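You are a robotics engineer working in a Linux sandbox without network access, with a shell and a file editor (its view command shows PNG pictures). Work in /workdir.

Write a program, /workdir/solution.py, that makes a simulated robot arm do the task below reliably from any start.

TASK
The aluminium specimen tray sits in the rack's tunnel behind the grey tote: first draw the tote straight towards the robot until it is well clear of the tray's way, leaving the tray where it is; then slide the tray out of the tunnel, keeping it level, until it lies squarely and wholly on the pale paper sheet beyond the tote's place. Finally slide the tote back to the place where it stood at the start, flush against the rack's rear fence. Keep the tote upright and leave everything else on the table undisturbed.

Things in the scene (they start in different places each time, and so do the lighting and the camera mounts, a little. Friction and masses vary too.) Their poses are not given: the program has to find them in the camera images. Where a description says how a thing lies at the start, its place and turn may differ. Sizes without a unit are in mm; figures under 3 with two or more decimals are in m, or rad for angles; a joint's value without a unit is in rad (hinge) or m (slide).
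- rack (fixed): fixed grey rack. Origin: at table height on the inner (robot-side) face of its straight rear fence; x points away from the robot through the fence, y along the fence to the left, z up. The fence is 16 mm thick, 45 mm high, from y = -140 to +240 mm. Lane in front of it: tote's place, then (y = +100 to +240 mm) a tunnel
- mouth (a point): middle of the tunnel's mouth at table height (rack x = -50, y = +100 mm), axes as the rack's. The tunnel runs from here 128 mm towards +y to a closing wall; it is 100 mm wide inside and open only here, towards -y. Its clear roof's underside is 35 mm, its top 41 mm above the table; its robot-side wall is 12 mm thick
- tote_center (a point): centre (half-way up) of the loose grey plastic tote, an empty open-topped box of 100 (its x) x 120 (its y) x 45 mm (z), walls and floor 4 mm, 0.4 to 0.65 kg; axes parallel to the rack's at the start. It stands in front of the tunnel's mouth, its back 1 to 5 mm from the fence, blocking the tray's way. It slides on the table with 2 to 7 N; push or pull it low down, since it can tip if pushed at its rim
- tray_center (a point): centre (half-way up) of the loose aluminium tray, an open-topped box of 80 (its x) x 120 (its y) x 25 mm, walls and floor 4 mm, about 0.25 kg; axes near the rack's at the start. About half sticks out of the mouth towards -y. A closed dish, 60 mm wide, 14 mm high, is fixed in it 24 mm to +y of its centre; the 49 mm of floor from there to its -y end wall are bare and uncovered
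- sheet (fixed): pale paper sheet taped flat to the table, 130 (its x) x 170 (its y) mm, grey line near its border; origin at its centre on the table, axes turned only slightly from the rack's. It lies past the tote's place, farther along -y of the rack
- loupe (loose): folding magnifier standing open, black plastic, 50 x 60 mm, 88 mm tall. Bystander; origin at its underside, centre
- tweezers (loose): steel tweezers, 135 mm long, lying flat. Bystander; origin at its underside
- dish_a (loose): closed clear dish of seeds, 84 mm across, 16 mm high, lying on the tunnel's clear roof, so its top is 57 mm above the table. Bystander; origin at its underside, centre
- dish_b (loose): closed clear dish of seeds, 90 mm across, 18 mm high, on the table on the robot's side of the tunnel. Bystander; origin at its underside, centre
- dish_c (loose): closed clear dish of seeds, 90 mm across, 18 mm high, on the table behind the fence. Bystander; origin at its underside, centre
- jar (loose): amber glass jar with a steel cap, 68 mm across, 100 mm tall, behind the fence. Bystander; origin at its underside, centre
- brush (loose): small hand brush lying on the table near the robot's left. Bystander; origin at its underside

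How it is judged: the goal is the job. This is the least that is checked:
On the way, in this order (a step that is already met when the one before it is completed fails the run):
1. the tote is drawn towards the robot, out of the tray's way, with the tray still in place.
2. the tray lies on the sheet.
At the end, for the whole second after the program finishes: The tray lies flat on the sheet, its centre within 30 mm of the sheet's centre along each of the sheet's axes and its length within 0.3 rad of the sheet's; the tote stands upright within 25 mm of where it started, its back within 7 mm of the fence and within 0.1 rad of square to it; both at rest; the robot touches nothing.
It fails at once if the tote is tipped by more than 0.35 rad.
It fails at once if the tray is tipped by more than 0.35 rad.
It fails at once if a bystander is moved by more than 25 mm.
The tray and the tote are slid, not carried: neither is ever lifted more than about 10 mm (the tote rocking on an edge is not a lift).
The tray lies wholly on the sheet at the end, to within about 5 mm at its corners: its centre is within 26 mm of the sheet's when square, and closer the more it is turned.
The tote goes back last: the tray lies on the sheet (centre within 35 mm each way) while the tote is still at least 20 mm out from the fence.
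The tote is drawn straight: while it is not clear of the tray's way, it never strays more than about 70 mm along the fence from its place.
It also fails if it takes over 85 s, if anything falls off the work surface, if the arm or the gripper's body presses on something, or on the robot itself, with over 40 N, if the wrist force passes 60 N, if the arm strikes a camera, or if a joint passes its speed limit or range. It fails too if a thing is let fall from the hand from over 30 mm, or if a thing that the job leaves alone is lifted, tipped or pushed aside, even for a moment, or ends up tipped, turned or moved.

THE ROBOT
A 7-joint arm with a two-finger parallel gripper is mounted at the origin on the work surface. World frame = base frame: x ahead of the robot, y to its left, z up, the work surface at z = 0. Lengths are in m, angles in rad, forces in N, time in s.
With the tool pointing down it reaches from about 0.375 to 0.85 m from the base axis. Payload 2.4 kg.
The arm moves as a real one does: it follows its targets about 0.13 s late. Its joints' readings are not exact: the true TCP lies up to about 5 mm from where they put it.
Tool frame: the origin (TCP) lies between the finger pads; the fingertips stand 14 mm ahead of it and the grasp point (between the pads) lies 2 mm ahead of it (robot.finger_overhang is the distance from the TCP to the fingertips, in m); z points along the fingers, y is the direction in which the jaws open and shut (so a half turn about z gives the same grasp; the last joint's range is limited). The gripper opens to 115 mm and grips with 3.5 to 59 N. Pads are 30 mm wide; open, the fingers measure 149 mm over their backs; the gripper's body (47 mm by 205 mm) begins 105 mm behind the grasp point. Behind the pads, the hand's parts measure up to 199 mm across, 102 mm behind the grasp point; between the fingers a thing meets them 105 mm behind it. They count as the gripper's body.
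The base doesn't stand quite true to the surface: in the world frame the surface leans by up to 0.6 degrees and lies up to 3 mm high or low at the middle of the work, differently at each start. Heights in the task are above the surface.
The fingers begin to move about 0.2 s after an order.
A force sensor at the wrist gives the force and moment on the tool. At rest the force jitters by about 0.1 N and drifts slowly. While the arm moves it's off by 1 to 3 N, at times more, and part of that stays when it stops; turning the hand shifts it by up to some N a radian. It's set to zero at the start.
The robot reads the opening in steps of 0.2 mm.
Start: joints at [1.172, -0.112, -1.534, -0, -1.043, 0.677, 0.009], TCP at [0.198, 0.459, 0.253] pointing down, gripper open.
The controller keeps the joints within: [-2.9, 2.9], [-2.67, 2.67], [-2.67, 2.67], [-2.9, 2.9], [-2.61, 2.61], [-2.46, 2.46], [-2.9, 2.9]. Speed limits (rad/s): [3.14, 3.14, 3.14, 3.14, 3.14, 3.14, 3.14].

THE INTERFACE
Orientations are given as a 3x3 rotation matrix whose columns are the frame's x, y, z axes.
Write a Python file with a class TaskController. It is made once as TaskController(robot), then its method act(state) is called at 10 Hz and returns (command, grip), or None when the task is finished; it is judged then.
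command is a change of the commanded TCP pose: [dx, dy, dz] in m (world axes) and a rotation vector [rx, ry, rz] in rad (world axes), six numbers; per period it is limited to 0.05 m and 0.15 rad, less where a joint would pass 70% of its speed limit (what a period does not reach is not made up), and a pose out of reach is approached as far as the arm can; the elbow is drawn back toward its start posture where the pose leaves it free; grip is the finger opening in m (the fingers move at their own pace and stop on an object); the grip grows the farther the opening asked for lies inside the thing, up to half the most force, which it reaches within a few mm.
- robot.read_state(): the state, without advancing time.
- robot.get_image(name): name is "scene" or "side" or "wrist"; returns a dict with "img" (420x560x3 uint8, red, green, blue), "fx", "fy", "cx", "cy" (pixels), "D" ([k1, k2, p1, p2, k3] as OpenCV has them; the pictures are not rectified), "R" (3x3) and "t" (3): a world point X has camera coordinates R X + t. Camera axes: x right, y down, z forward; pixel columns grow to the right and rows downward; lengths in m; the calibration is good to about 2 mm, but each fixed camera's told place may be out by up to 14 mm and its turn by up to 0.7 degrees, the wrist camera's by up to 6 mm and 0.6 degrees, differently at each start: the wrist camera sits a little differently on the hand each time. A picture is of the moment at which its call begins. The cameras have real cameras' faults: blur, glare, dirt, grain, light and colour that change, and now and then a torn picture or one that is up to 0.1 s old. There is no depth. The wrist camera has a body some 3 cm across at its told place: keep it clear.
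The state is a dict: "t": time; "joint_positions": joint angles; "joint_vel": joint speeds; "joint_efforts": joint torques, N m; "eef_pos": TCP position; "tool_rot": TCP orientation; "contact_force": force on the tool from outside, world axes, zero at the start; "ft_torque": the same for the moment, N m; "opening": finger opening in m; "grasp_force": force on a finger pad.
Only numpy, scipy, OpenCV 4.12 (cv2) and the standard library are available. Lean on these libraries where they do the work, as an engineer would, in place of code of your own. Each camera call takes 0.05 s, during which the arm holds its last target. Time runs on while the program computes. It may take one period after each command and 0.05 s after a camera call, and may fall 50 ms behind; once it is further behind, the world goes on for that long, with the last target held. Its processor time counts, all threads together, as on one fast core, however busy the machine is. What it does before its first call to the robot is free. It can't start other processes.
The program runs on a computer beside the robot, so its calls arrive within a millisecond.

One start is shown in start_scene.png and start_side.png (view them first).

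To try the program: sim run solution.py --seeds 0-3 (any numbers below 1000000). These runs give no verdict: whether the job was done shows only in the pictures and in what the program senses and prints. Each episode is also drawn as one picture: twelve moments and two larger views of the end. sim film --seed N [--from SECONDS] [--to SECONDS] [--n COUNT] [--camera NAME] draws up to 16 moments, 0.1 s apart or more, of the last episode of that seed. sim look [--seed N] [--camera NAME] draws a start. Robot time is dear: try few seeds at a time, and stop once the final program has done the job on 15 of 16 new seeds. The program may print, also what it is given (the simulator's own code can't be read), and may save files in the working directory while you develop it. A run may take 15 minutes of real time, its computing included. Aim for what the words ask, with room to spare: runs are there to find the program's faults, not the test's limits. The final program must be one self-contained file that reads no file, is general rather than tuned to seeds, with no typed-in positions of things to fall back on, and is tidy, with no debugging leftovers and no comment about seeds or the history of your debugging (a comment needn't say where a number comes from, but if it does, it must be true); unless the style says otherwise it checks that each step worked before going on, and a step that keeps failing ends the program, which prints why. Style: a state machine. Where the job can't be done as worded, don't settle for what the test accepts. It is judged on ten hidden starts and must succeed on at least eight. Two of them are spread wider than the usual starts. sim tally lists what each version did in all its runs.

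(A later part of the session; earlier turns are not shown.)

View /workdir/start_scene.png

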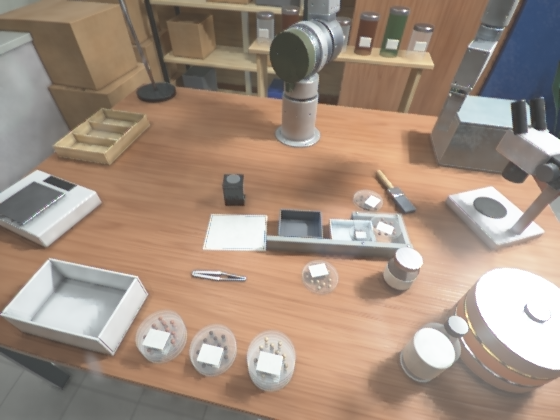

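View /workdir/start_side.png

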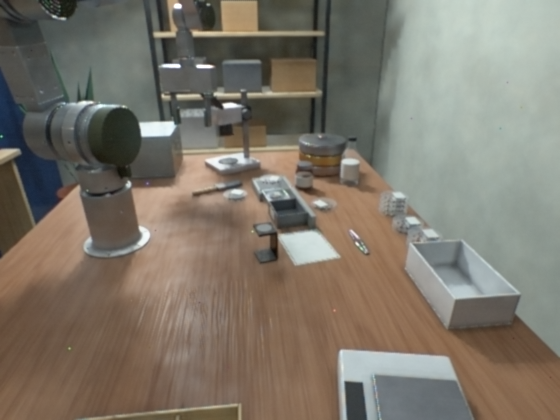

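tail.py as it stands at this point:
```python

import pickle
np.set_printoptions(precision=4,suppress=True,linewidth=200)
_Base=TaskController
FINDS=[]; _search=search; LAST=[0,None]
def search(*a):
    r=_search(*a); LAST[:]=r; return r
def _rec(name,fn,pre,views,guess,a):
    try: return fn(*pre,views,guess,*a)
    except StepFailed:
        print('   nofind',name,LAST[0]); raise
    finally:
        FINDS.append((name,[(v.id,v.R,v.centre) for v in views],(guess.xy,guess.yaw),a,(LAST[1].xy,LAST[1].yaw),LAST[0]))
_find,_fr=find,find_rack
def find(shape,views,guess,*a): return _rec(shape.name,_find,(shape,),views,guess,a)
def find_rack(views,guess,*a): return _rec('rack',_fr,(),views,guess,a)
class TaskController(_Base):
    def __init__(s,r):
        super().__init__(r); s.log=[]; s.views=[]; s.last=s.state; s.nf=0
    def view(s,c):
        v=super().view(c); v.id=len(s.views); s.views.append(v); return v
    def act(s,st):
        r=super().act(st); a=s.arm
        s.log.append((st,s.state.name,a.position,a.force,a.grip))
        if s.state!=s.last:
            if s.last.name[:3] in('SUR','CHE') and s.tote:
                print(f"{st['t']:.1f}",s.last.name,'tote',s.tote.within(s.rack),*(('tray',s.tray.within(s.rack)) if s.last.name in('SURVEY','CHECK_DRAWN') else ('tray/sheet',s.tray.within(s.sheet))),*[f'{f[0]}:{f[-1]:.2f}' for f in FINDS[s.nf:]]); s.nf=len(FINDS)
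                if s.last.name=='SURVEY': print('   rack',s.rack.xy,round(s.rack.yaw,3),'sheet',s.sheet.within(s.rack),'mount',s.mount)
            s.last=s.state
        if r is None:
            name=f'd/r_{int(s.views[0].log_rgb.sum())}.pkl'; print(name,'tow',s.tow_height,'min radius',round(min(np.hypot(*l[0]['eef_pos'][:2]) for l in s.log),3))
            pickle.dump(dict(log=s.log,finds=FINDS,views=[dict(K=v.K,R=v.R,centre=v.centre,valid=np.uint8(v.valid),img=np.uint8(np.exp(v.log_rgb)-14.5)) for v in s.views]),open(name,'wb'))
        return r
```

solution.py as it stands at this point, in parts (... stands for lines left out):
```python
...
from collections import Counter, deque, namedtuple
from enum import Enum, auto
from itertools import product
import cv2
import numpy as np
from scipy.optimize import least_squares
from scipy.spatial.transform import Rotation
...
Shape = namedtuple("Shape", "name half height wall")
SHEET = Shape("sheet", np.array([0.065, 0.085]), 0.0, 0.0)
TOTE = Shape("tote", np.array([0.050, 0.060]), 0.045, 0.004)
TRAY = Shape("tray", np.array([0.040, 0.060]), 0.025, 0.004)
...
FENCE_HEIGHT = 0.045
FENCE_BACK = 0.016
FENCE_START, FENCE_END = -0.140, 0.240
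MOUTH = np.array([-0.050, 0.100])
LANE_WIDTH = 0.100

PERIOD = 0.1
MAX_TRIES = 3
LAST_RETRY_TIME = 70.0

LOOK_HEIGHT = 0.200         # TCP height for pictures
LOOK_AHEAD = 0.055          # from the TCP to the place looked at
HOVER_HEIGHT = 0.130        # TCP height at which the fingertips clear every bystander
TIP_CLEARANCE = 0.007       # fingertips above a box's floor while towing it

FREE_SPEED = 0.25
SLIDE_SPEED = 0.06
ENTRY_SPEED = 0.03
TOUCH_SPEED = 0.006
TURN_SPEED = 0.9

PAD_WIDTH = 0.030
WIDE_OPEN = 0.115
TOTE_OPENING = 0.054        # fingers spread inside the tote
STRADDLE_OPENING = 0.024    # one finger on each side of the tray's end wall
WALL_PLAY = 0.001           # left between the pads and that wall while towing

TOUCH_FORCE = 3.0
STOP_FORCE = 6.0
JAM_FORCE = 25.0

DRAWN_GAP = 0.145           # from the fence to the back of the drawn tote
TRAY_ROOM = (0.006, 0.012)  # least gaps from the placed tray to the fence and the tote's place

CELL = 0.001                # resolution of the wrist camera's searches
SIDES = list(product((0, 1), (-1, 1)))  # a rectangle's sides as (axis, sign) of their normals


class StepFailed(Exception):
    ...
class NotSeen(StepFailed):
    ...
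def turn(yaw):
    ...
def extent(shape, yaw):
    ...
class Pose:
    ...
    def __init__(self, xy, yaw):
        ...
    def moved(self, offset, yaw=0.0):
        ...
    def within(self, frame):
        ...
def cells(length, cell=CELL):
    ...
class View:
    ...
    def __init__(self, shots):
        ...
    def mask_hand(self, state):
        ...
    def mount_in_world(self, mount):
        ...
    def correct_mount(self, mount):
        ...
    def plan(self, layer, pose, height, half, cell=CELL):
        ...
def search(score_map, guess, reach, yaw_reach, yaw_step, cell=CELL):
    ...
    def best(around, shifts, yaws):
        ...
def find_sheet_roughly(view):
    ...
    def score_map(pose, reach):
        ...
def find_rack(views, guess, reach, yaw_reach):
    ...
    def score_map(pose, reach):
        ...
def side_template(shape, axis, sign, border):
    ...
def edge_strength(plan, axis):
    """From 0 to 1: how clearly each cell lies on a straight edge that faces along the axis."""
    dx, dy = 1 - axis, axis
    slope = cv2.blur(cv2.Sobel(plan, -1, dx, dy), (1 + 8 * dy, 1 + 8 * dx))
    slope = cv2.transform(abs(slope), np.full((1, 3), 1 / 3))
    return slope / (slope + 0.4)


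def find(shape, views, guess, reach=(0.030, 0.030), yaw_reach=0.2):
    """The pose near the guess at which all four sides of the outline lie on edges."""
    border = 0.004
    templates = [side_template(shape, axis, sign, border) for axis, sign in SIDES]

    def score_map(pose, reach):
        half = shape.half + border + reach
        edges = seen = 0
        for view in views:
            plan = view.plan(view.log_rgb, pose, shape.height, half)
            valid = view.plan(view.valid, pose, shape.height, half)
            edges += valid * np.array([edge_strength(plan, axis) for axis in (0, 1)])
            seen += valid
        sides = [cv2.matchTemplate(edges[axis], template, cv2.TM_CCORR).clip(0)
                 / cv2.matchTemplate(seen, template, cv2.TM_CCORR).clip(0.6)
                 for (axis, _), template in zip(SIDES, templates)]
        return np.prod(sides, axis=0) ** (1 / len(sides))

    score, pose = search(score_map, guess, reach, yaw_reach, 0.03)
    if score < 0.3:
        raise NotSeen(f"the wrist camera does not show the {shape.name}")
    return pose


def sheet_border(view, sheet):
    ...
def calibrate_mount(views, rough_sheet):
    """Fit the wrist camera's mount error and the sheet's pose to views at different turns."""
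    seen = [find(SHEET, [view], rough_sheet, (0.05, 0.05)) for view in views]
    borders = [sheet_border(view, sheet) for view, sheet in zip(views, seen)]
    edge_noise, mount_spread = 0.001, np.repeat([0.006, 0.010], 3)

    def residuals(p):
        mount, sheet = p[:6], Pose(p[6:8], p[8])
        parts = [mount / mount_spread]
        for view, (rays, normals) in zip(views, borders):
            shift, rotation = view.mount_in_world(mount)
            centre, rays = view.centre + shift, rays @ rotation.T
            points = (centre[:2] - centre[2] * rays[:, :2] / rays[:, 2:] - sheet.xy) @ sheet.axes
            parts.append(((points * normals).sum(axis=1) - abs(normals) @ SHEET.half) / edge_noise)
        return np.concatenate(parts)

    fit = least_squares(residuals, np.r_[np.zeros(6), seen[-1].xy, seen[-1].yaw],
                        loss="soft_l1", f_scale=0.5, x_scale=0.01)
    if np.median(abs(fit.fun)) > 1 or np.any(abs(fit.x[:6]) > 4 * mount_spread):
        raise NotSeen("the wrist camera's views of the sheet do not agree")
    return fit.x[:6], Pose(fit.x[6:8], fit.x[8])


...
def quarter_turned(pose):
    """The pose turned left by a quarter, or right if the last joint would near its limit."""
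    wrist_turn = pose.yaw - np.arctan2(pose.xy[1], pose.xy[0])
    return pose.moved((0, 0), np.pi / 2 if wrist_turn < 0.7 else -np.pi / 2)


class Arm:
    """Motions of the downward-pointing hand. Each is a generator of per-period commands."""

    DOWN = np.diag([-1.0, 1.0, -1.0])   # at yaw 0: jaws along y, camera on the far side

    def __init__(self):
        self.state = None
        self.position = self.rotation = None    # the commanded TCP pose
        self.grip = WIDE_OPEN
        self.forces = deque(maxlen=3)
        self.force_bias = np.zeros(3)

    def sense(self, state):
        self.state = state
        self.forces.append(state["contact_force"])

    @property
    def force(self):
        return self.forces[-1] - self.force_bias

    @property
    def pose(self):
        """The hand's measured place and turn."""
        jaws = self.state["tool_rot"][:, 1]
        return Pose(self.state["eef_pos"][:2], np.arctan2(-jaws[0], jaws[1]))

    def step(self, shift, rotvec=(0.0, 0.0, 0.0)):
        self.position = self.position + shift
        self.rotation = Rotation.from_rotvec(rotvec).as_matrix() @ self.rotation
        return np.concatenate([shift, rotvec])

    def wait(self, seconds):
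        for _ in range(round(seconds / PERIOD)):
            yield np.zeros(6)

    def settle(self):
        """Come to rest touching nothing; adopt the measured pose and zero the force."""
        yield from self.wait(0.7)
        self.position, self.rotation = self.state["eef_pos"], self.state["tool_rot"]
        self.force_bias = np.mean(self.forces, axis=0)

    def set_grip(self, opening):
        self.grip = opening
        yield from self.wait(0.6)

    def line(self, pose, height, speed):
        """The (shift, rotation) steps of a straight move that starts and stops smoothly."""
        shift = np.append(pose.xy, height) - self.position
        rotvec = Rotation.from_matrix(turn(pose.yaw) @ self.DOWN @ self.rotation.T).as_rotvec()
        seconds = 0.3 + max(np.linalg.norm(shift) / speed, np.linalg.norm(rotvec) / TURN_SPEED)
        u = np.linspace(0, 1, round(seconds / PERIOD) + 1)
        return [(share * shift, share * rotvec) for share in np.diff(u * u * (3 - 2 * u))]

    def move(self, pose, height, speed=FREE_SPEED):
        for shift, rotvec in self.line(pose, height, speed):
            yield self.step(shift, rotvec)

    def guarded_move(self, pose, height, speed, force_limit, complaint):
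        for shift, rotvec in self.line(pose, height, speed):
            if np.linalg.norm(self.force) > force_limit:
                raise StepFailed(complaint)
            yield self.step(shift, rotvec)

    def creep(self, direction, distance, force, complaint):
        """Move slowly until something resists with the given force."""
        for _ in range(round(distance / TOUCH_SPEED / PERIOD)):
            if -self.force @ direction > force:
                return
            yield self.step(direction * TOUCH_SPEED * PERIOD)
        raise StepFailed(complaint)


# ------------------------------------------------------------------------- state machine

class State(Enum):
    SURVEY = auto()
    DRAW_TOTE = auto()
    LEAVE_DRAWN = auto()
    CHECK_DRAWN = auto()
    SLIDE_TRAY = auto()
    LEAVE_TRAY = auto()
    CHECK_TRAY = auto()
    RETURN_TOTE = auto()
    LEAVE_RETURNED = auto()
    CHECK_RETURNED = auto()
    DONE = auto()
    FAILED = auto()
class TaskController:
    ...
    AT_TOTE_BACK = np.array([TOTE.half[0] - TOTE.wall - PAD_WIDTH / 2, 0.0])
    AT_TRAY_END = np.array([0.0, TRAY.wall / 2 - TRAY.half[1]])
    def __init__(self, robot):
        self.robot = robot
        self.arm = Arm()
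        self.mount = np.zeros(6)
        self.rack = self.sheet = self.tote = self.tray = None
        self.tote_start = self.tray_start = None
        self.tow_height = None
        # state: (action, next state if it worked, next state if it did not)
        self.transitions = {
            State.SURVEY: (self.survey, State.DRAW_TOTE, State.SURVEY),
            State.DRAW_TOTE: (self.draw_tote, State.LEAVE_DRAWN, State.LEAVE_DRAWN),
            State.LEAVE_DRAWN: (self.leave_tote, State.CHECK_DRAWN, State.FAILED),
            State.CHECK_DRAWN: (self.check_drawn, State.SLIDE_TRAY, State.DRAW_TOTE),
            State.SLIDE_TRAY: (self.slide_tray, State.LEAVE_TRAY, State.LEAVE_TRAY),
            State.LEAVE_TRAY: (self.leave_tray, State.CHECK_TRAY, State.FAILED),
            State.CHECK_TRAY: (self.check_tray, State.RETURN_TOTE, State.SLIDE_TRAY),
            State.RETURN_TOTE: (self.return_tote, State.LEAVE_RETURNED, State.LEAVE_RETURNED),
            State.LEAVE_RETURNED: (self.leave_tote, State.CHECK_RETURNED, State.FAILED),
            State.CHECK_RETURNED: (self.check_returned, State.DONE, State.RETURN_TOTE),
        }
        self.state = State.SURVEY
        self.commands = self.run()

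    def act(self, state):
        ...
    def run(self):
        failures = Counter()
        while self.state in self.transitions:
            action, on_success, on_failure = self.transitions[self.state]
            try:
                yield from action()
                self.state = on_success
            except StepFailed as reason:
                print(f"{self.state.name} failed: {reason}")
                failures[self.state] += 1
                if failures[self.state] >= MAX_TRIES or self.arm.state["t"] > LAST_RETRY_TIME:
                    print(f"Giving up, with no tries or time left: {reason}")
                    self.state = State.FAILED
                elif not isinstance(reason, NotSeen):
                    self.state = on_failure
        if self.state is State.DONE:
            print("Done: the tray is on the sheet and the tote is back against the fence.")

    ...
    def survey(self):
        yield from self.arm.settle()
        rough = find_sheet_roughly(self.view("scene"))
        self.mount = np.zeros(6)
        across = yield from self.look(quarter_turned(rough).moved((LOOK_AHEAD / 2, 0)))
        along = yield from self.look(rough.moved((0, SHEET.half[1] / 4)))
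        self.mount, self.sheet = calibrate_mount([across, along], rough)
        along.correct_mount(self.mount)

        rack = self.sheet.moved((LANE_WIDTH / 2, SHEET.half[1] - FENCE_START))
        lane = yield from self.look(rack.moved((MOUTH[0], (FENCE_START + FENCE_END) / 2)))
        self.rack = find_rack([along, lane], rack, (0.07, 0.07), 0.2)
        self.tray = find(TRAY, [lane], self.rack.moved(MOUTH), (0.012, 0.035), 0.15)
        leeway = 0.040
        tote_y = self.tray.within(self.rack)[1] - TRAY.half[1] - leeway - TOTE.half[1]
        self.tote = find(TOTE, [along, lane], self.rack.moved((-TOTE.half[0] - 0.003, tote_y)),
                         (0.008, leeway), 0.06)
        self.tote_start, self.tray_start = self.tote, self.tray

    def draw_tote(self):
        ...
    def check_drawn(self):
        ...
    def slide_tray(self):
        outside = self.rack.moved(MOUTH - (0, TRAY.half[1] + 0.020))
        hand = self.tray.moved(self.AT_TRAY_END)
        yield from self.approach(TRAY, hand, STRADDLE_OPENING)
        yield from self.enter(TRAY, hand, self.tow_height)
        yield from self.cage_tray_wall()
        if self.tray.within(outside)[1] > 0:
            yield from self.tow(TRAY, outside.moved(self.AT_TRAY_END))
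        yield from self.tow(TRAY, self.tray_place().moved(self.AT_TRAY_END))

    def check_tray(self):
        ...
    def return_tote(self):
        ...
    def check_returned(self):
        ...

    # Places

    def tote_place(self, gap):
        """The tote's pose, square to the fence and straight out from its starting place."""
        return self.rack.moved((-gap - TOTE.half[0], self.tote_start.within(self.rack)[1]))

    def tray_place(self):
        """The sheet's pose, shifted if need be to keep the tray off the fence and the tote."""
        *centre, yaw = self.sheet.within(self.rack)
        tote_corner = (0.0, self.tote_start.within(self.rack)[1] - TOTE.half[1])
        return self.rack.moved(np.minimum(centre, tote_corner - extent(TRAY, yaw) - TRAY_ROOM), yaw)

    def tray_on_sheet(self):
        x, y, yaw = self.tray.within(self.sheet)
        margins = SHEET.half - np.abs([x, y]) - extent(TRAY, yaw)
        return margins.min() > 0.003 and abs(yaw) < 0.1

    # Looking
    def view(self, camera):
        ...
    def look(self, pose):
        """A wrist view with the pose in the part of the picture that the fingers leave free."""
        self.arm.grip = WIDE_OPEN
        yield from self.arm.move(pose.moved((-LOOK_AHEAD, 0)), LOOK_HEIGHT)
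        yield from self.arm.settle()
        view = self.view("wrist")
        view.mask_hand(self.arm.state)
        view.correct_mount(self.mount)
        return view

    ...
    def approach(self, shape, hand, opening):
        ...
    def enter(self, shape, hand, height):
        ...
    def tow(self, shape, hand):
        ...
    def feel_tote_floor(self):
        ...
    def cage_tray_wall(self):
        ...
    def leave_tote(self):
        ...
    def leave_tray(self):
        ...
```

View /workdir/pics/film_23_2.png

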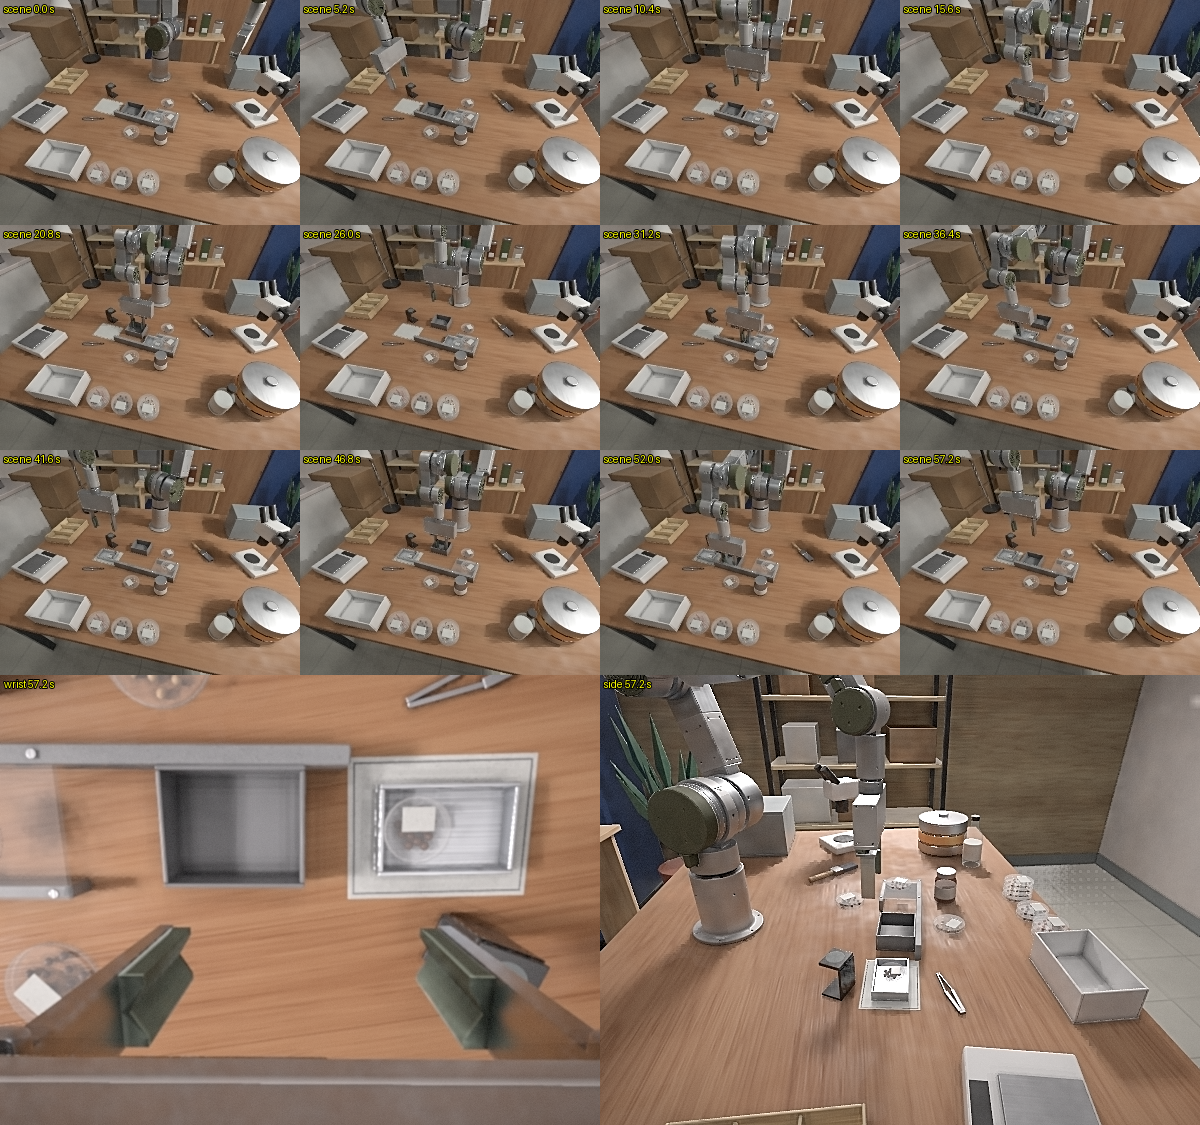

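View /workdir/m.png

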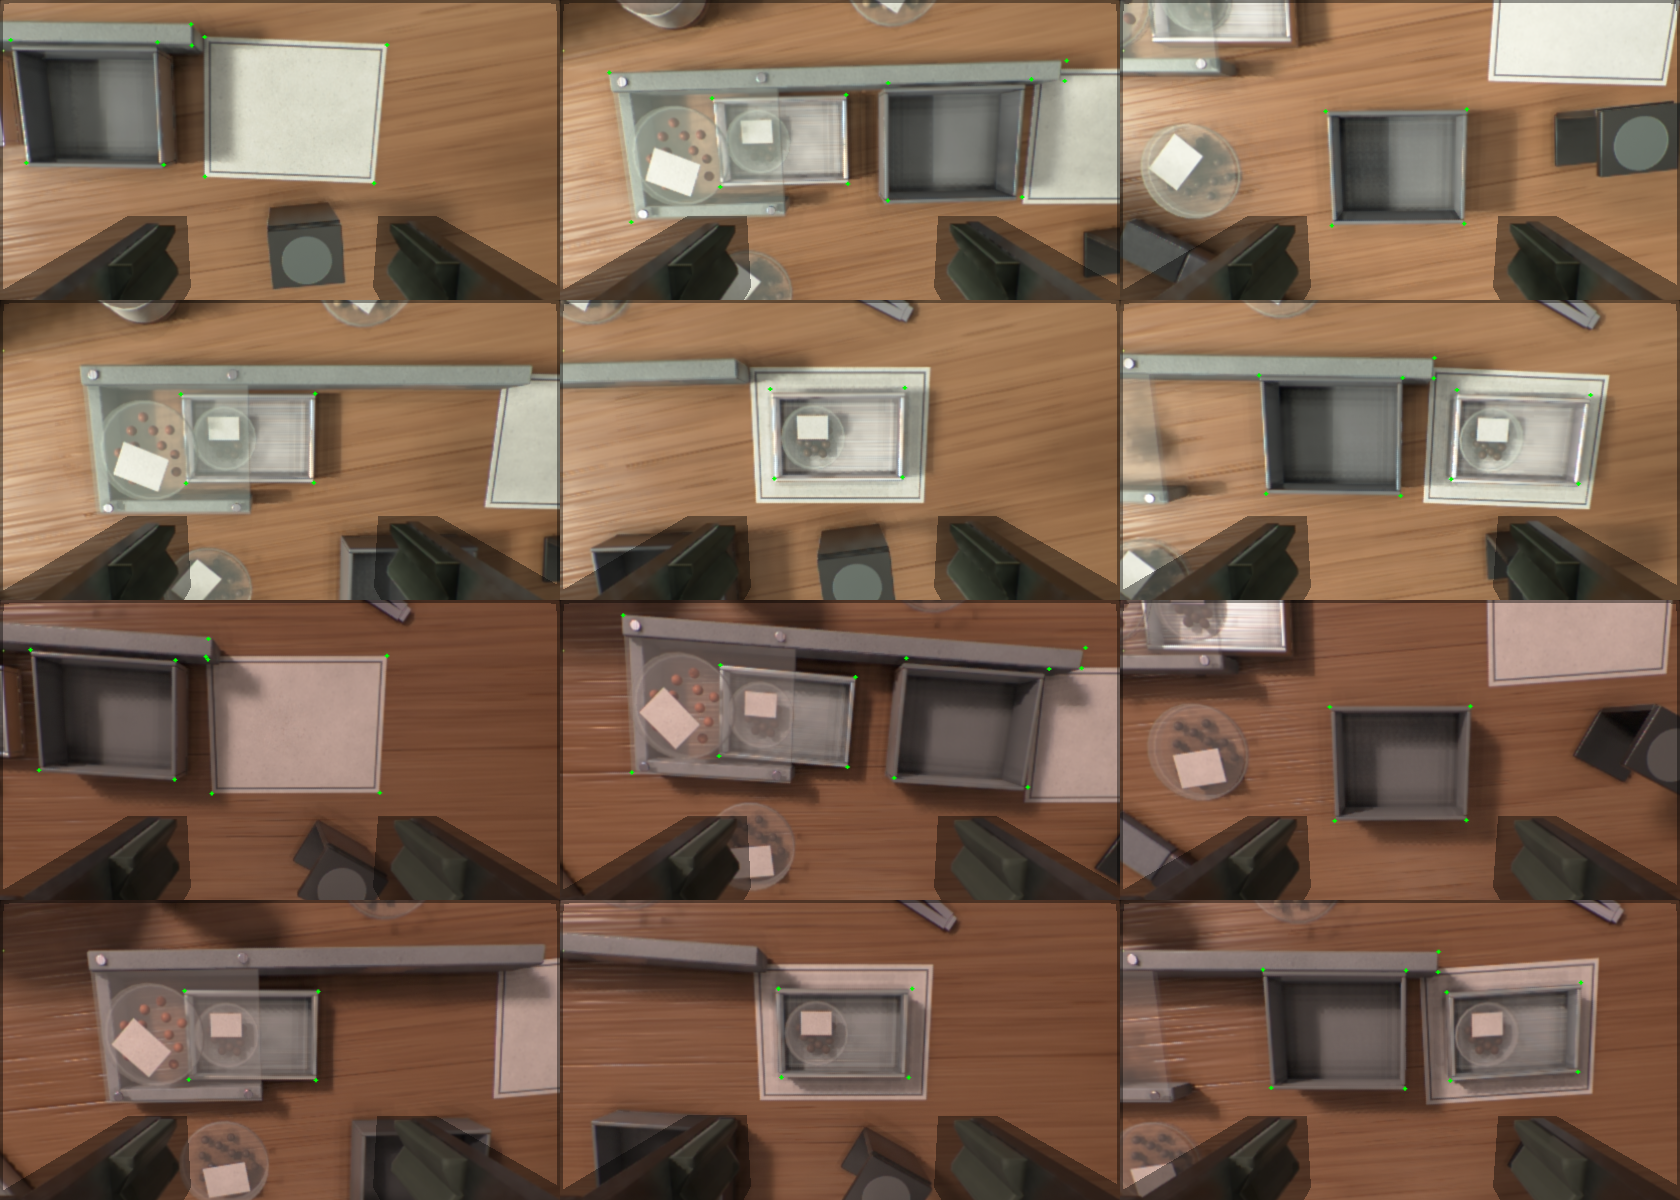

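```bash
cd /workdir; python3 - <<'E'
s=open('solution.py').read()
def rep(a,b):
    global s
    assert s.count(a)==1,a
    s=s.replace(a,b)
rep('''    """Fit the wrist camera's mount error and the sheet's pose to views at different turns."""''',
'''    """Fit the wrist camera's mount error and the sheet's pose to views from several poses.

    Blur makes the bright paper look a little too large, so that bloom is fitted as well.
    """''')
rep('''        mount, sheet = p[:6], Pose(p[6:8], p[8])
        parts = [mount / mount_spread]
''','''        mount, sheet, bloom = p[:6], Pose(p[6:8], p[8]), p[9]
        parts = [mount / mount_spread, [bloom / edge_noise]]
''')
rep('''            parts.append(((points * normals).sum(axis=1) - abs(normals) @ SHEET.half) / edge_noise)
''','''            outside = (points * normals).sum(axis=1) - abs(normals) @ SHEET.half
            parts.append((outside - bloom) / edge_noise)
''')
rep("seen[-1].xy, seen[-1].yaw],","seen[0].xy, seen[0].yaw, 0.0],")
a=s.index("        along = yield from self.look(rough"); b=s.index("        self.tote_start, self.tray_start = self.tote, self.tray")
s=s[:a]+'''        along = yield from self.look(rough.moved((0, -SHEET.half[1] / 4)))
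        over_tote = yield from self.look(rough.moved((0, SHEET.half[1] + TOTE.half[1] * 2 / 3)))
        self.mount, self.sheet = calibrate_mount([along, across, over_tote], rough)
        over_tote.correct_mount(self.mount)

        rack = self.sheet.moved((LANE_WIDTH / 2, SHEET.half[1] - FENCE_START))
        over_tray = yield from self.look(rack.moved((MOUTH[0], (FENCE_START + FENCE_END) / 2)))
        self.rack = find_rack([over_tote, over_tray], rack, (0.07, 0.07), 0.2)
        self.tray = find(TRAY, over_tray, self.rack.moved(MOUTH), (0.012, 0.035), 0.15)
        leeway = 0.040
        tote_y = self.tray.within(self.rack)[1] - TRAY.half[1] - leeway - TOTE.half[1]
        self.tote = find(TOTE, over_tote, self.rack.moved((-TOTE.half[0] - 0.003, tote_y)),
                         (0.008, leeway), 0.06)
'''+s[b:]
# single-view outline search
a=s.index("def find(shape, views"); b=s.index("    score, pose = search(score_map, guess, reach, yaw_reach, 0.03)")
s=s[:a]+'''def find(shape, view, guess, reach=(0.030, 0.030), yaw_reach=0.2):
    """The pose near the guess at which all four sides of the outline lie on edges."""
    border = 0.004
    templates = [side_template(shape, axis, sign, border) for axis, sign in SIDES]

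    def score_map(pose, reach):
        half = shape.half + border + reach
        plan = view.plan(view.log_rgb, pose, shape.height, half)
        valid = view.plan(view.valid, pose, shape.height, half)
        edges = [valid * edge_strength(plan, axis) for axis in (0, 1)]
        sides = [cv2.matchTemplate(edges[axis], template, cv2.TM_CCORR).clip(0)
                 / cv2.matchTemplate(valid, template, cv2.TM_CCORR).clip(0.6)
                 for (axis, _), template in zip(SIDES, templates)]
        return np.prod(sides, axis=0) ** (1 / len(sides))

'''+s[b:]
for n in ('SHEET','TOTE','TRAY'): s=s.replace(f"find({n}, [view]",f"find({n}, view")
rep("    if score < 0.3:\n","    if score < 0.4:\n")
rep("        failures = Counter()\n","")
rep("        self.state = State.SURVEY\n","        self.state = State.SURVEY\n        self.failures = Counter()\n")
rep('''                failures[self.state] += 1
                if failures[self.state] >= MAX_TRIES''','''                self.failures[self.state] += 1
                if self.failures[self.state] >= MAX_TRIES''')
rep('''        yield from self.arm.move(pose.moved((-LOOK_AHEAD, 0)), LOOK_HEIGHT)
''','''        height = LOOK_HEIGHT + 0.025 * self.failures[self.state]    # a retry sees more
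        yield from self.arm.move(pose.moved((-LOOK_AHEAD, 0)), height)
''')
open('solution.py','w').write(s)
t=open('tail.py').read()
t=t.replace("for v in views],(guess","for v in (views if isinstance(views,list) else [views])],(guess")
open('tail.py','w').write(t)
E
for s in $(seq 10 21); do echo $s $(sim look --seed $s --camera scene | cut -d' ' -f2); done > looks.txt
python3 - <<'E'
from solution import *
import pickle,glob
P=[pickle.load(open(f,'rb'))['scene'] for f in glob.glob('d/p0*')]
for l in open('looks.txt'):
    s,f=l.split(); im=np.float32(cv2.imread(f)[...,::-1])
    c=max(P,key=lambda c:np.corrcoef(c['img'].ravel(),im.ravel())[0,1]); p=find_sheet_roughly(View([c])); print(s,p.xy.round(3),round(p.yaw,2))
E
```

```text
10 [ 0.517 -0.082] -0.08
11 [ 0.428 -0.063] -0.12
12 [ 0.536 -0.124] -0.16
13 [ 0.567 -0.154] -0.13
14 [ 0.616 -0.277] 0.22
15 [ 0.479 -0.171] -0.16
16 [ 0.468 -0.041] -0.04
17 [ 0.575 -0.096] -0.08
18 [ 0.448 -0.242] -0.14
19 [ 0.412 -0.045] -0.13
20 [ 0.505 -0.315] -0.01
21 [ 0.439 -0.297] -0.13
```

```bash
cd /workdir; mkdir -p old; mv d/r_* old/; cat solution.py tail.py > dev.py; sim run dev.py --seeds 14,16,19,21
```

```text
seed 14: ran (58.27 s, 3.02 s of it while the program computed)
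  peaks (forces smoothed over 0.04 s; joint_speed as a share of its limit): {'wrist_N': 10.39, 'joint_speed': 0.36}
  printed:
    12.8 SURVEY tote [-0.052 -0.047  0.   ] tray [-0.0509  0.102  -0.025 ] sheet:0.69 sheet:0.70 sheet:0.69 rack:0.92 tray:0.64 tote:0.76
       rack [ 0.6311 -0.0604] 0.139 sheet [-0.0444 -0.2291  0.0025] mount [ 0.0015 -0.0037  0.0001 -0.0033 -0.0047  0.0015]
    28.7 CHECK_DRAWN tote [-0.1936 -0.0466  0.    ] tray [-0.0509  0.102  -0.025 ] tote:0.69 tray:0.63
    43.4 CHECK_TRAY tote [-0.1936 -0.0466  0.    ] tray/sheet [-0.0053 -0.0041  0.0002] tray:0.61
    Done: the tray is on the sheet and the tote is back against the fence.
    56.3 CHECK_RETURNED tote [-0.0498 -0.0406 -0.0025] tray/sheet [-0.0003 -0.0001 -0.0048] tote:0.69 rack:0.68 tray:0.57
    d/r_3449815.pkl tow 0.027575919957688832 min radius 0.395
seed 16: ran (56.95 s, 3.2 s of it while the program computed)
  peaks (forces smoothed over 0.04 s; joint_speed as a share of its limit): {'wrist_N': 12.03, 'joint_speed': 0.37}
  printed:
    11.7 SURVEY tote [-0.053 -0.057  0.   ] tray [-0.057  0.109  0.015] sheet:0.74 sheet:0.72 sheet:0.73 rack:0.89 tray:0.61 tote:0.67
       rack [0.5327 0.1718] -0.059 sheet [-0.0609 -0.229   0.0975] mount [ 0.0019 -0.0052  0.0004 -0.0004 -0.0025 -0.0059]
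    27.7 CHECK_DRAWN tote [-0.1931 -0.0571  0.005 ] tray [-0.057  0.109  0.015] tote:0.63 tray:0.65
    42.3 CHECK_TRAY tote [-0.1931 -0.0571  0.005 ] tray/sheet [-0.004 -0.001  0.005] tray:0.59
    Done: the tray is on the sheet and the tote is back against the fence.
    55.0 CHECK_RETURNED tote [-0.0513 -0.0587  0.    ] tray/sheet [-0.004  0.001  0.005] tote:0.63 rack:0.82 tray:0.59
    d/r_3421315.pkl tow 0.02851265097668713 min radius 0.33
seed 19: ran (57.19 s, 3.14 s of it while the program computed)
  peaks (forces smoothed over 0.04 s; joint_speed as a share of its limit): {'wrist_N': 10.72, 'joint_speed': 0.38}
  printed:
    11.7 SURVEY tote [-0.053 -0.041  0.005] tray [-0.054  0.109  0.   ] sheet:0.73 sheet:0.75 sheet:0.77 rack:1.02 tray:0.62 tote:0.61
       rack [0.5231 0.1737] -0.173 sheet [-0.0524 -0.2331  0.025 ] mount [ 0.0013 -0.0035 -0.0055 -0.0097  0.0073 -0.0119]
    27.9 CHECK_DRAWN tote [-0.1931 -0.04    0.015 ] tray [-0.053  0.108  0.   ] tote:0.59 tray:0.60
    42.6 CHECK_TRAY tote [-0.1931 -0.04    0.015 ] tray/sheet [-0.0004  0.0021  0.0051] tray:0.60
    Done: the tray is on the sheet and the tote is back against the fence.
    55.2 CHECK_RETURNED tote [-0.0512 -0.042   0.005 ] tray/sheet [0.0026 0.0021 0.0051] tote:0.61 rack:0.84 tray:0.57
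    d/r_3457597.pkl tow 0.027231537667200458 min radius 0.34
seed 21: ran (58.51 s, 3.06 s of it while the program computed)
  peaks (forces smoothed over 0.04 s; joint_speed as a share of its limit): {'wrist_N': 11.9, 'joint_speed': 0.37}
  printed:
    12.6 SURVEY tote [-0.049 -0.031  0.   ] tray [-0.045  0.109  0.01 ] sheet:0.74 sheet:0.73 sheet:0.74 rack:0.98 tray:0.67 tote:0.73
       rack [ 0.5298 -0.054 ] -0.165 sheet [-0.0357 -0.2488  0.0375] mount [ 0.003   0.0013  0.0028 -0.0001 -0.0117  0.0016]
    28.5 CHECK_DRAWN tote [-0.1933 -0.0298  0.005 ] tray [-0.045  0.11   0.01 ] tote:0.67 tray:0.62
    43.5 CHECK_TRAY tote [-0.1933 -0.0298  0.005 ] tray/sheet [-0.0086  0.0003 -0.0199] tray:0.66
    Done: the tray is on the sheet and the tote is back against the fence.
    56.5 CHECK_RETURNED tote [-0.0492 -0.0353 -0.0025] tray/sheet [-0.0096  0.0024 -0.0049] tote:0.66 rack:0.91 tray:0.65
    d/r_3294061.pkl tow 0.028476431355942668 min radius 0.306
seed 14 drawn, picture: /workdir/pics/film_27_14.png
seed 16 drawn, picture: /workdir/pics/film_27_16.png
seed 19 drawn, picture: /workdir/pics/film_27_19.png
seed 21 drawn, picture: /workdir/pics/film_27_21.png
4 run
```

```bash
cd /workdir; python3 - <<'E'
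s=open('solution.py').read()
def rep(a,b):
    global s
    assert s.count(a)==1,a
    s=s.replace(a,b)
a=s.index("    def tray_place(self)"); b=s.index("    def tray_on_sheet")
s=s[:a]+'''    def tray_route(self):
        """The tray's poses still to pass: out of the tunnel, past the fence, on the sheet."""
        x, y, yaw = self.sheet.within(self.rack)
        lane_x = min(x, -TRAY.half[0] - FENCE_CLEARANCE)
        past_y = FENCE_START - extent(TRAY, yaw)[1] - FENCE_CLEARANCE
        y = min(y, past_y)
        x = min(x, lane_x + MAX_SLANT * (past_y - y))
        on_the_way = [self.rack.moved(MOUTH - (0, TRAY.half[1] + 0.020)),
                      self.rack.moved((lane_x, past_y))]
        ahead = [pose for pose in on_the_way if self.tray.within(pose)[1] > 0]
        return ahead + [self.rack.moved((x, y), yaw)]

'''+s[b:]
rep("TRAY_ROOM = (0.006, 0.012)  # least gaps from the placed tray to the fence and the tote's place","FENCE_CLEARANCE = 0.006     # least gap between the sliding tray and the fence\nMAX_SLANT = 0.5             # sideways per forward travel of the loosely held tray")
rep("        outside = self.rack.moved(MOUTH - (0, TRAY.half[1] + 0.020))\n","")
rep('''        if self.tray.within(outside)[1] > 0:
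            yield from self.tow(TRAY, outside.moved(self.AT_TRAY_END))
        yield from self.tow(TRAY, self.tray_place().moved(self.AT_TRAY_END))
''','''        for pose in self.tray_route():
            yield from self.tow(TRAY, pose.moved(self.AT_TRAY_END))
''')
rep("LAST_RETRY_TIME = 70.0","LAST_RETRY_TIME = 70.0      # later than this, another try would not fit in the time allowed")
open('solution.py','w').write(s)
E
cat solution.py tail.py > dev.py
cat dev.py > fault.py; cat >> fault.py <<'E'
DRAWN_GAP=0.195
def quarter_turned(p): return p.moved((0,0),-np.pi/2)
_T=TaskController
class TaskController(_T):
    n=0
    def slide_tray(s):
        s.n+=1
        if s.n==1: s.tray=s.tray.moved((0,-.018))
        yield from super().slide_tray()
E
sim run fault.py --seeds 21
```

```text
seed 21: ran (67.16 s, 3.26 s of it while the program computed)
  peaks (forces smoothed over 0.04 s; joint_speed as a share of its limit): {'wrist_N': 34.33, 'joint_speed': 0.41}
  printed:
    12.6 SURVEY tote [-0.049 -0.031  0.   ] tray [-0.045  0.109  0.01 ] sheet:0.74 sheet:0.72 sheet:0.74 rack:0.99 tray:0.66 tote:0.73
       rack [ 0.5302 -0.0536] -0.165 sheet [-0.0357 -0.2488  0.0375] mount [ 0.0026 -0.0006  0.0021 -0.0043 -0.0121  0.0012]
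    29.4 CHECK_DRAWN tote [-0.2424 -0.0289  0.005 ] tray [-0.0448  0.092   0.01  ] tote:0.64 tray:0.61
    SLIDE_TRAY failed: a finger met something above the tray's floor
    CHECK_TRAY failed: the tray does not lie squarely and wholly on the sheet
    36.0 CHECK_TRAY tote [-0.2424 -0.0289  0.005 ] tray/sheet [ 0.0032  0.3584 -0.0213] tray:0.60
    51.3 CHECK_TRAY tote [-0.2424 -0.0289  0.005 ] tray/sheet [0.0042 0.0008 0.0002] tray:0.67
    Done: the tray is on the sheet and the tote is back against the fence.
    65.2 CHECK_RETURNED tote [-0.0496 -0.0354 -0.0025] tray/sheet [ 0.0012  0.0018 -0.0048] tote:0.66 rack:0.91 tray:0.63
    d/r_3294061.pkl tow 0.028447919352471266 min radius 0.256
seed 21 drawn, picture: /workdir/pics/film_28_21.png
1 run
```

```bash
cd /workdir; sed -i 's/^ENTRY_SPEED = 0.03$/ENTRY_SPEED = 0.024/' solution.py; cat > t4.py <<'E'
import pickle,glob,numpy as np
for f in glob.glob('d/r_*')+glob.glob('old/r_*'):
    L=pickle.load(open(f,'rb'))['log']; out=[]
    for S in ('DRAW_TOTE','RETURN_TOTE'):
        l=[x for x in L if x[1]==S]
        free=[x for x in l if .035<x[0]['eef_pos'][2]<.07][:12]
        F0=np.mean([x[0]['contact_force'] for x in free],0); M0=np.mean([x[0]['ft_torque'] for x in free],0)
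        v=np.r_[0,np.linalg.norm(np.diff([x[0]['eef_pos'][:2] for x in l],axis=0),axis=1)]
        t=[x for x,w in zip(l,v) if w>.004 and x[0]['grasp_force']>.3 and x[0]['eef_pos'][2]<.034]
        F=np.mean([x[0]['contact_force'] for x in t],0)-F0; M=np.mean([x[0]['ft_torque'] for x in t],0)-M0
        out.append(f"{S[:4]} F {F.round(1)} My {M[1]:.2f} gf {np.mean([x[0]['grasp_force'] for x in t]):.1f}")
    l=[x for x in L if x[1]=='SLIDE_TRAY' and .0042<x[0]['opening']<.006]
    z=[x[0]['eef_pos'][2] for x in l]
    print(*out,'| tray maxF %.1f zrange %.1f'%(max(np.linalg.norm(x[3]) for x in l),np.ptp(z)*1e3))
E
python3 t4.py; awk 'length>100' solution.py; sed -n '/^class State/,$p' solution.py; sim film --seed 19 --from 19 --to 24 --n 6 --camera wrist
```

```text
DRAW F [ 2.  -0.2  1. ] My -0.45 gf 1.0 RETU F [-1.3  0.  -0.9] My 0.31 gf 0.7 | tray maxF 1.7 zrange 2.9
DRAW F [ 1.9 -0.3  1.6] My -0.43 gf 1.0 RETU F [-1.2  0.2 -1.3] My 0.25 gf 0.6 | tray maxF 1.9 zrange 2.3
DRAW F [ 1.2 -0.4 -0.8] My -0.26 gf 0.5 RETU F [-1.7  0.2  1.4] My 0.32 gf 0.8 | tray maxF 1.3 zrange 2.8
DRAW F [ 1.3  0.1 -1.1] My -0.30 gf 0.6 RETU F [-1.6  0.   1.5] My 0.37 gf 0.9 | tray maxF 1.8 zrange 2.2
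DRAW F [1.8 0.4 1.3] My -0.40 gf 0.9 RETU F [-1.4 -0.2 -0.6] My 0.27 gf 0.6 | tray maxF 1.6 zrange 2.4
DRAW F [ 1.4  0.2 -1.2] My -0.30 gf 0.6 RETU F [-2.   0.1  1.7] My 0.40 gf 1.0 | tray maxF 1.6 zrange 2.0
DRAW F [ 1.8 -0.3  0.7] My -0.40 gf 0.8 RETU F [-1.2  0.3 -1. ] My 0.28 gf 0.6 | tray maxF 1.7 zrange 2.8
DRAW F [ 1.8 -0.2  0.8] My -0.36 gf 0.8 RETU F [-1.1  0.6 -0.9] My 0.26 gf 0.6 | tray maxF 1.5 zrange 1.6
DRAW F [ 1.3 -0.4  0.8] My -0.28 gf 0.6 RETU F [-0.9  0.3 -0.6] My 0.19 gf 0.4 | tray maxF 1.8 zrange 3.2
class State(Enum):
    SURVEY = auto()
    DRAW_TOTE = auto()
    LEAVE_DRAWN = auto()
    CHECK_DRAWN = auto()
    SLIDE_TRAY = auto()
    LEAVE_TRAY = auto()
    CHECK_TRAY = auto()
    RETURN_TOTE = auto()
    LEAVE_RETURNED = auto()
    CHECK_RETURNED = auto()
    DONE = auto()
    FAILED = auto()


class TaskController:
    # The hand in a box's frame: against the tote's back wall, and on the tray's end wall.
    AT_TOTE_BACK = np.array([TOTE.half[0] - TOTE.wall - PAD_WIDTH / 2, 0.0])
    AT_TRAY_END = np.array([0.0, TRAY.wall / 2 - TRAY.half[1]])

    def __init__(self, robot):
        self.robot = robot
        self.arm = Arm()
        self.mount = np.zeros(6)
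        self.rack = self.sheet = self.tote = self.tray = None
        self.tote_start = self.tray_start = None
        self.tow_height = None
        # state: (action, next state if it worked, next state if it did not)
        self.transitions = {
            State.SURVEY: (self.survey, State.DRAW_TOTE, State.SURVEY),
            State.DRAW_TOTE: (self.draw_tote, State.LEAVE_DRAWN, State.LEAVE_DRAWN),
            State.LEAVE_DRAWN: (self.leave_tote, State.CHECK_DRAWN, State.FAILED),
            State.CHECK_DRAWN: (self.check_drawn, State.SLIDE_TRAY, State.DRAW_TOTE),
            State.SLIDE_TRAY: (self.slide_tray, State.LEAVE_TRAY, State.LEAVE_TRAY),
            State.LEAVE_TRAY: (self.leave_tray, State.CHECK_TRAY, State.FAILED),
            State.CHECK_TRAY: (self.check_tray, State.RETURN_TOTE, State.SLIDE_TRAY),
            State.RETURN_TOTE: (self.return_tote, State.LEAVE_RETURNED, State.LEAVE_RETURNED),
            State.LEAVE_RETURNED: (self.leave_tote, State.CHECK_RETURNED, State.FAILED),
            State.CHECK_RETURNED: (self.check_returned, State.DONE, State.RETURN_TOTE),
        }
        self.state = State.SURVEY
        self.failures = Counter()
        self.commands = self.run()

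    def act(self, state):
        self.arm.sense(state)
        command = next(self.commands, None)
        return None if command is None else (command, self.arm.grip)

    def run(self):
        while self.state in self.transitions:
            action, on_success, on_failure = self.transitions[self.state]
            try:
                yield from action()
                self.state = on_success
            except StepFailed as reason:
                print(f"{self.state.name} failed: {reason}")
                self.failures[self.state] += 1
                if self.failures[self.state] >= MAX_TRIES or self.arm.state["t"] > LAST_RETRY_TIME:
                    print(f"Giving up, with no tries or time left: {reason}")
                    self.state = State.FAILED
                elif not isinstance(reason, NotSeen):
                    self.state = on_failure
        if self.state is State.DONE:
            print("Done: the tray is on the sheet and the tote is back against the fence.")

    # States

    def survey(self):
        yield from self.arm.settle()
        rough = find_sheet_roughly(self.view("scene"))
        self.mount = np.zeros(6)
        across = yield from self.look(quarter_turned(rough).moved((LOOK_AHEAD / 2, 0)))
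        along = yield from self.look(rough.moved((0, -SHEET.half[1] / 4)))
        over_tote = yield from self.look(rough.moved((0, SHEET.half[1] + TOTE.half[1] * 2 / 3)))
        self.mount, self.sheet = calibrate_mount([along, across, over_tote], rough)
        over_tote.correct_mount(self.mount)

        rack = self.sheet.moved((LANE_WIDTH / 2, SHEET.half[1] - FENCE_START))
        over_tray = yield from self.look(rack.moved((MOUTH[0], (FENCE_START + FENCE_END) / 2)))
        self.rack = find_rack([over_tote, over_tray], rack, (0.07, 0.07), 0.2)
        self.tray = find(TRAY, over_tray, self.rack.moved(MOUTH), (0.012, 0.035), 0.15)
        leeway = 0.040
        tote_y = self.tray.within(self.rack)[1] - TRAY.half[1] - leeway - TOTE.half[1]
        self.tote = find(TOTE, over_tote, self.rack.moved((-TOTE.half[0] - 0.003, tote_y)),
                         (0.008, leeway), 0.06)
        self.tote_start, self.tray_start = self.tote, self.tray

    def draw_tote(self):
        yield from self.approach(TOTE, self.tote, TOTE_OPENING)
        yield from self.feel_tote_floor()
        yield from self.tow(TOTE, self.tote_place(DRAWN_GAP).moved(-self.AT_TOTE_BACK))

    def check_drawn(self):
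        view = yield from self.look(self.tote.moved((LOOK_AHEAD / 2, 0)))
        self.tote = find(TOTE, view, self.tote)
        x, _, yaw = self.tote.within(self.rack)
        if x + extent(TOTE, yaw)[0] > 0.015 - DRAWN_GAP:
            raise StepFailed("the tote is not well clear of the tray's way")
        view = yield from self.look(self.tray.moved(self.AT_TRAY_END / 2))
        self.tray = find(TRAY, view, self.tray)
        if np.linalg.norm(self.tray.xy - self.tray_start.xy) > 0.010:
            raise NotSeen("the tray is no longer in its place")

    def slide_tray(self):
        hand = self.tray.moved(self.AT_TRAY_END)
        yield from self.approach(TRAY, hand, STRADDLE_OPENING)
        yield from self.enter(TRAY, hand, self.tow_height)
        yield from self.cage_tray_wall()
        for pose in self.tray_route():
            yield from self.tow(TRAY, pose.moved(self.AT_TRAY_END))

    def check_tray(self):
        view = yield from self.look(self.tray)
        self.tray = find(TRAY, view, self.tray)
        if not self.tray_on_sheet():
            raise StepFailed("the tray does not lie squarely and wholly on the sheet")

    def return_tote(self):
        to_fence = np.append(self.rack.axes[:, 0], 0.0)
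        yield from self.approach(TOTE, self.tote, TOTE_OPENING)
        yield from self.enter(TOTE, self.tote, self.tow_height)
        yield from self.tow(TOTE, self.tote_place(0.008).moved(self.AT_TOTE_BACK))
        friction = np.clip(-self.arm.force @ to_fence, 2.0, 9.0)
        yield from self.arm.creep(to_fence, 0.025, friction + STOP_FORCE,
                                  "the tote did not meet the fence")

    def check_returned(self):
        view = yield from self.look(self.tote.moved((0, -TOTE.half[1])))
        self.tote = find(TOTE, view, self.tote)
        self.rack = find_rack([view], self.rack, (0.005, 0.005), 0.0)
        x, y, yaw = self.tote.within(self.tote_place(0.0))
        if x < -0.004 or abs(y) > 0.012 or abs(yaw) > 0.05:
            raise StepFailed("the tote is not flush with the fence at its starting place")
        self.tray = find(TRAY, view, self.tray)
        if not self.tray_on_sheet():
            raise NotSeen("the tray is no longer on the sheet")

    # Places

    def tote_place(self, gap):
        """The tote's pose, square to the fence and straight out from its starting place."""
        return self.rack.moved((-gap - TOTE.half[0], self.tote_start.within(self.rack)[1]))

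    def tray_route(self):
        """The tray's poses still to pass: out of the tunnel, past the fence, on the sheet."""
        x, y, yaw = self.sheet.within(self.rack)
        lane_x = min(x, -TRAY.half[0] - FENCE_CLEARANCE)
        past_y = FENCE_START - extent(TRAY, yaw)[1] - FENCE_CLEARANCE
        y = min(y, past_y)
        x = min(x, lane_x + MAX_SLANT * (past_y - y))
        on_the_way = [self.rack.moved(MOUTH - (0, TRAY.half[1] + 0.020)),
                      self.rack.moved((lane_x, past_y))]
        ahead = [pose for pose in on_the_way if self.tray.within(pose)[1] > 0]
        return ahead + [self.rack.moved((x, y), yaw)]

    def tray_on_sheet(self):
        x, y, yaw = self.tray.within(self.sheet)
        margins = SHEET.half - np.abs([x, y]) - extent(TRAY, yaw)
        return margins.min() > 0.003 and abs(yaw) < 0.1

    # Looking

    def view(self, camera):
        return View([self.robot.get_image(camera) for _ in range(3)])

    def look(self, pose):
        """A wrist view with the pose in the part of the picture that the fingers leave free."""
        self.arm.grip = WIDE_OPEN
        height = LOOK_HEIGHT + 0.025 * self.failures[self.state]    # a retry sees more
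        yield from self.arm.move(pose.moved((-LOOK_AHEAD, 0)), height)
        yield from self.arm.settle()
        view = self.view("wrist")
        view.mask_hand(self.arm.state)
        view.correct_mount(self.mount)
        return view

    # Handling

    def approach(self, shape, hand, opening):
        """Stop with the fingertips a little above the box's rim."""
        self.arm.grip = opening
        yield from self.arm.move(hand, HOVER_HEIGHT)
        yield from self.arm.move(hand, shape.height + self.robot.finger_overhang + 0.018,
                                 FREE_SPEED / 2)
        yield from self.arm.settle()

    def enter(self, shape, hand, height):
        yield from self.arm.guarded_move(hand, height, ENTRY_SPEED, STOP_FORCE,
                                         f"a finger met something above the {shape.name}'s floor")

    def tow(self, shape, hand):
        yield from self.arm.guarded_move(hand, self.tow_height, SLIDE_SPEED, JAM_FORCE,
                                         f"the {shape.name} is jammed")

    def feel_tote_floor(self):
        """Take the towing height from a light touch on the tote's floor."""
        yield from self.enter(TOTE, self.tote, TOTE.wall + self.robot.finger_overhang + 0.010)
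        yield from self.arm.creep(np.array([0.0, 0.0, -1.0]), 0.025, TOUCH_FORCE,
                                  "no floor was felt in the tote")
        self.tow_height = self.arm.state["eef_pos"][2] + TIP_CLEARANCE
        # Rise higher first: the joints' friction swallows a small reversal.
        yield from self.arm.move(self.tote, self.tow_height + 0.006, SLIDE_SPEED)
        yield from self.arm.wait(0.2)
        yield from self.arm.move(self.tote, self.tow_height, ENTRY_SPEED)

    def cage_tray_wall(self):
        """Close on the tray's end wall to prove that it is there, then loosen the hold."""
        yield from self.arm.wait(0.2)
        yield from self.arm.set_grip(TRAY.wall / 4)
        opening = self.arm.state["opening"]
        if abs(opening - TRAY.wall) > TRAY.wall / 2:
            raise StepFailed("the fingers did not close on the tray's end wall")
        yield from self.arm.set_grip(opening + WALL_PLAY)

    def leave_tote(self):
        """Step back from whichever wall the fingers have pushed, and rise."""
        x, y, _ = self.arm.pose.within(self.tote)
        free_travel = np.clip(x, -self.AT_TOTE_BACK[0], self.AT_TOTE_BACK[0])
        self.tote = self.tote.moved((x - free_travel, y))
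        hand = self.tote.moved((free_travel / 2, 0))
        yield from self.arm.move(hand, self.arm.state["eef_pos"][2], SLIDE_SPEED)
        yield from self.arm.move(hand, HOVER_HEIGHT, FREE_SPEED / 2)

    def leave_tray(self):
        yield from self.arm.set_grip(STRADDLE_OPENING)
        self.tray = self.arm.pose.moved(-self.AT_TRAY_END)
        yield from self.arm.move(self.arm.pose, HOVER_HEIGHT, FREE_SPEED / 2)
picture: /workdir/pics/part_0_19.png
```

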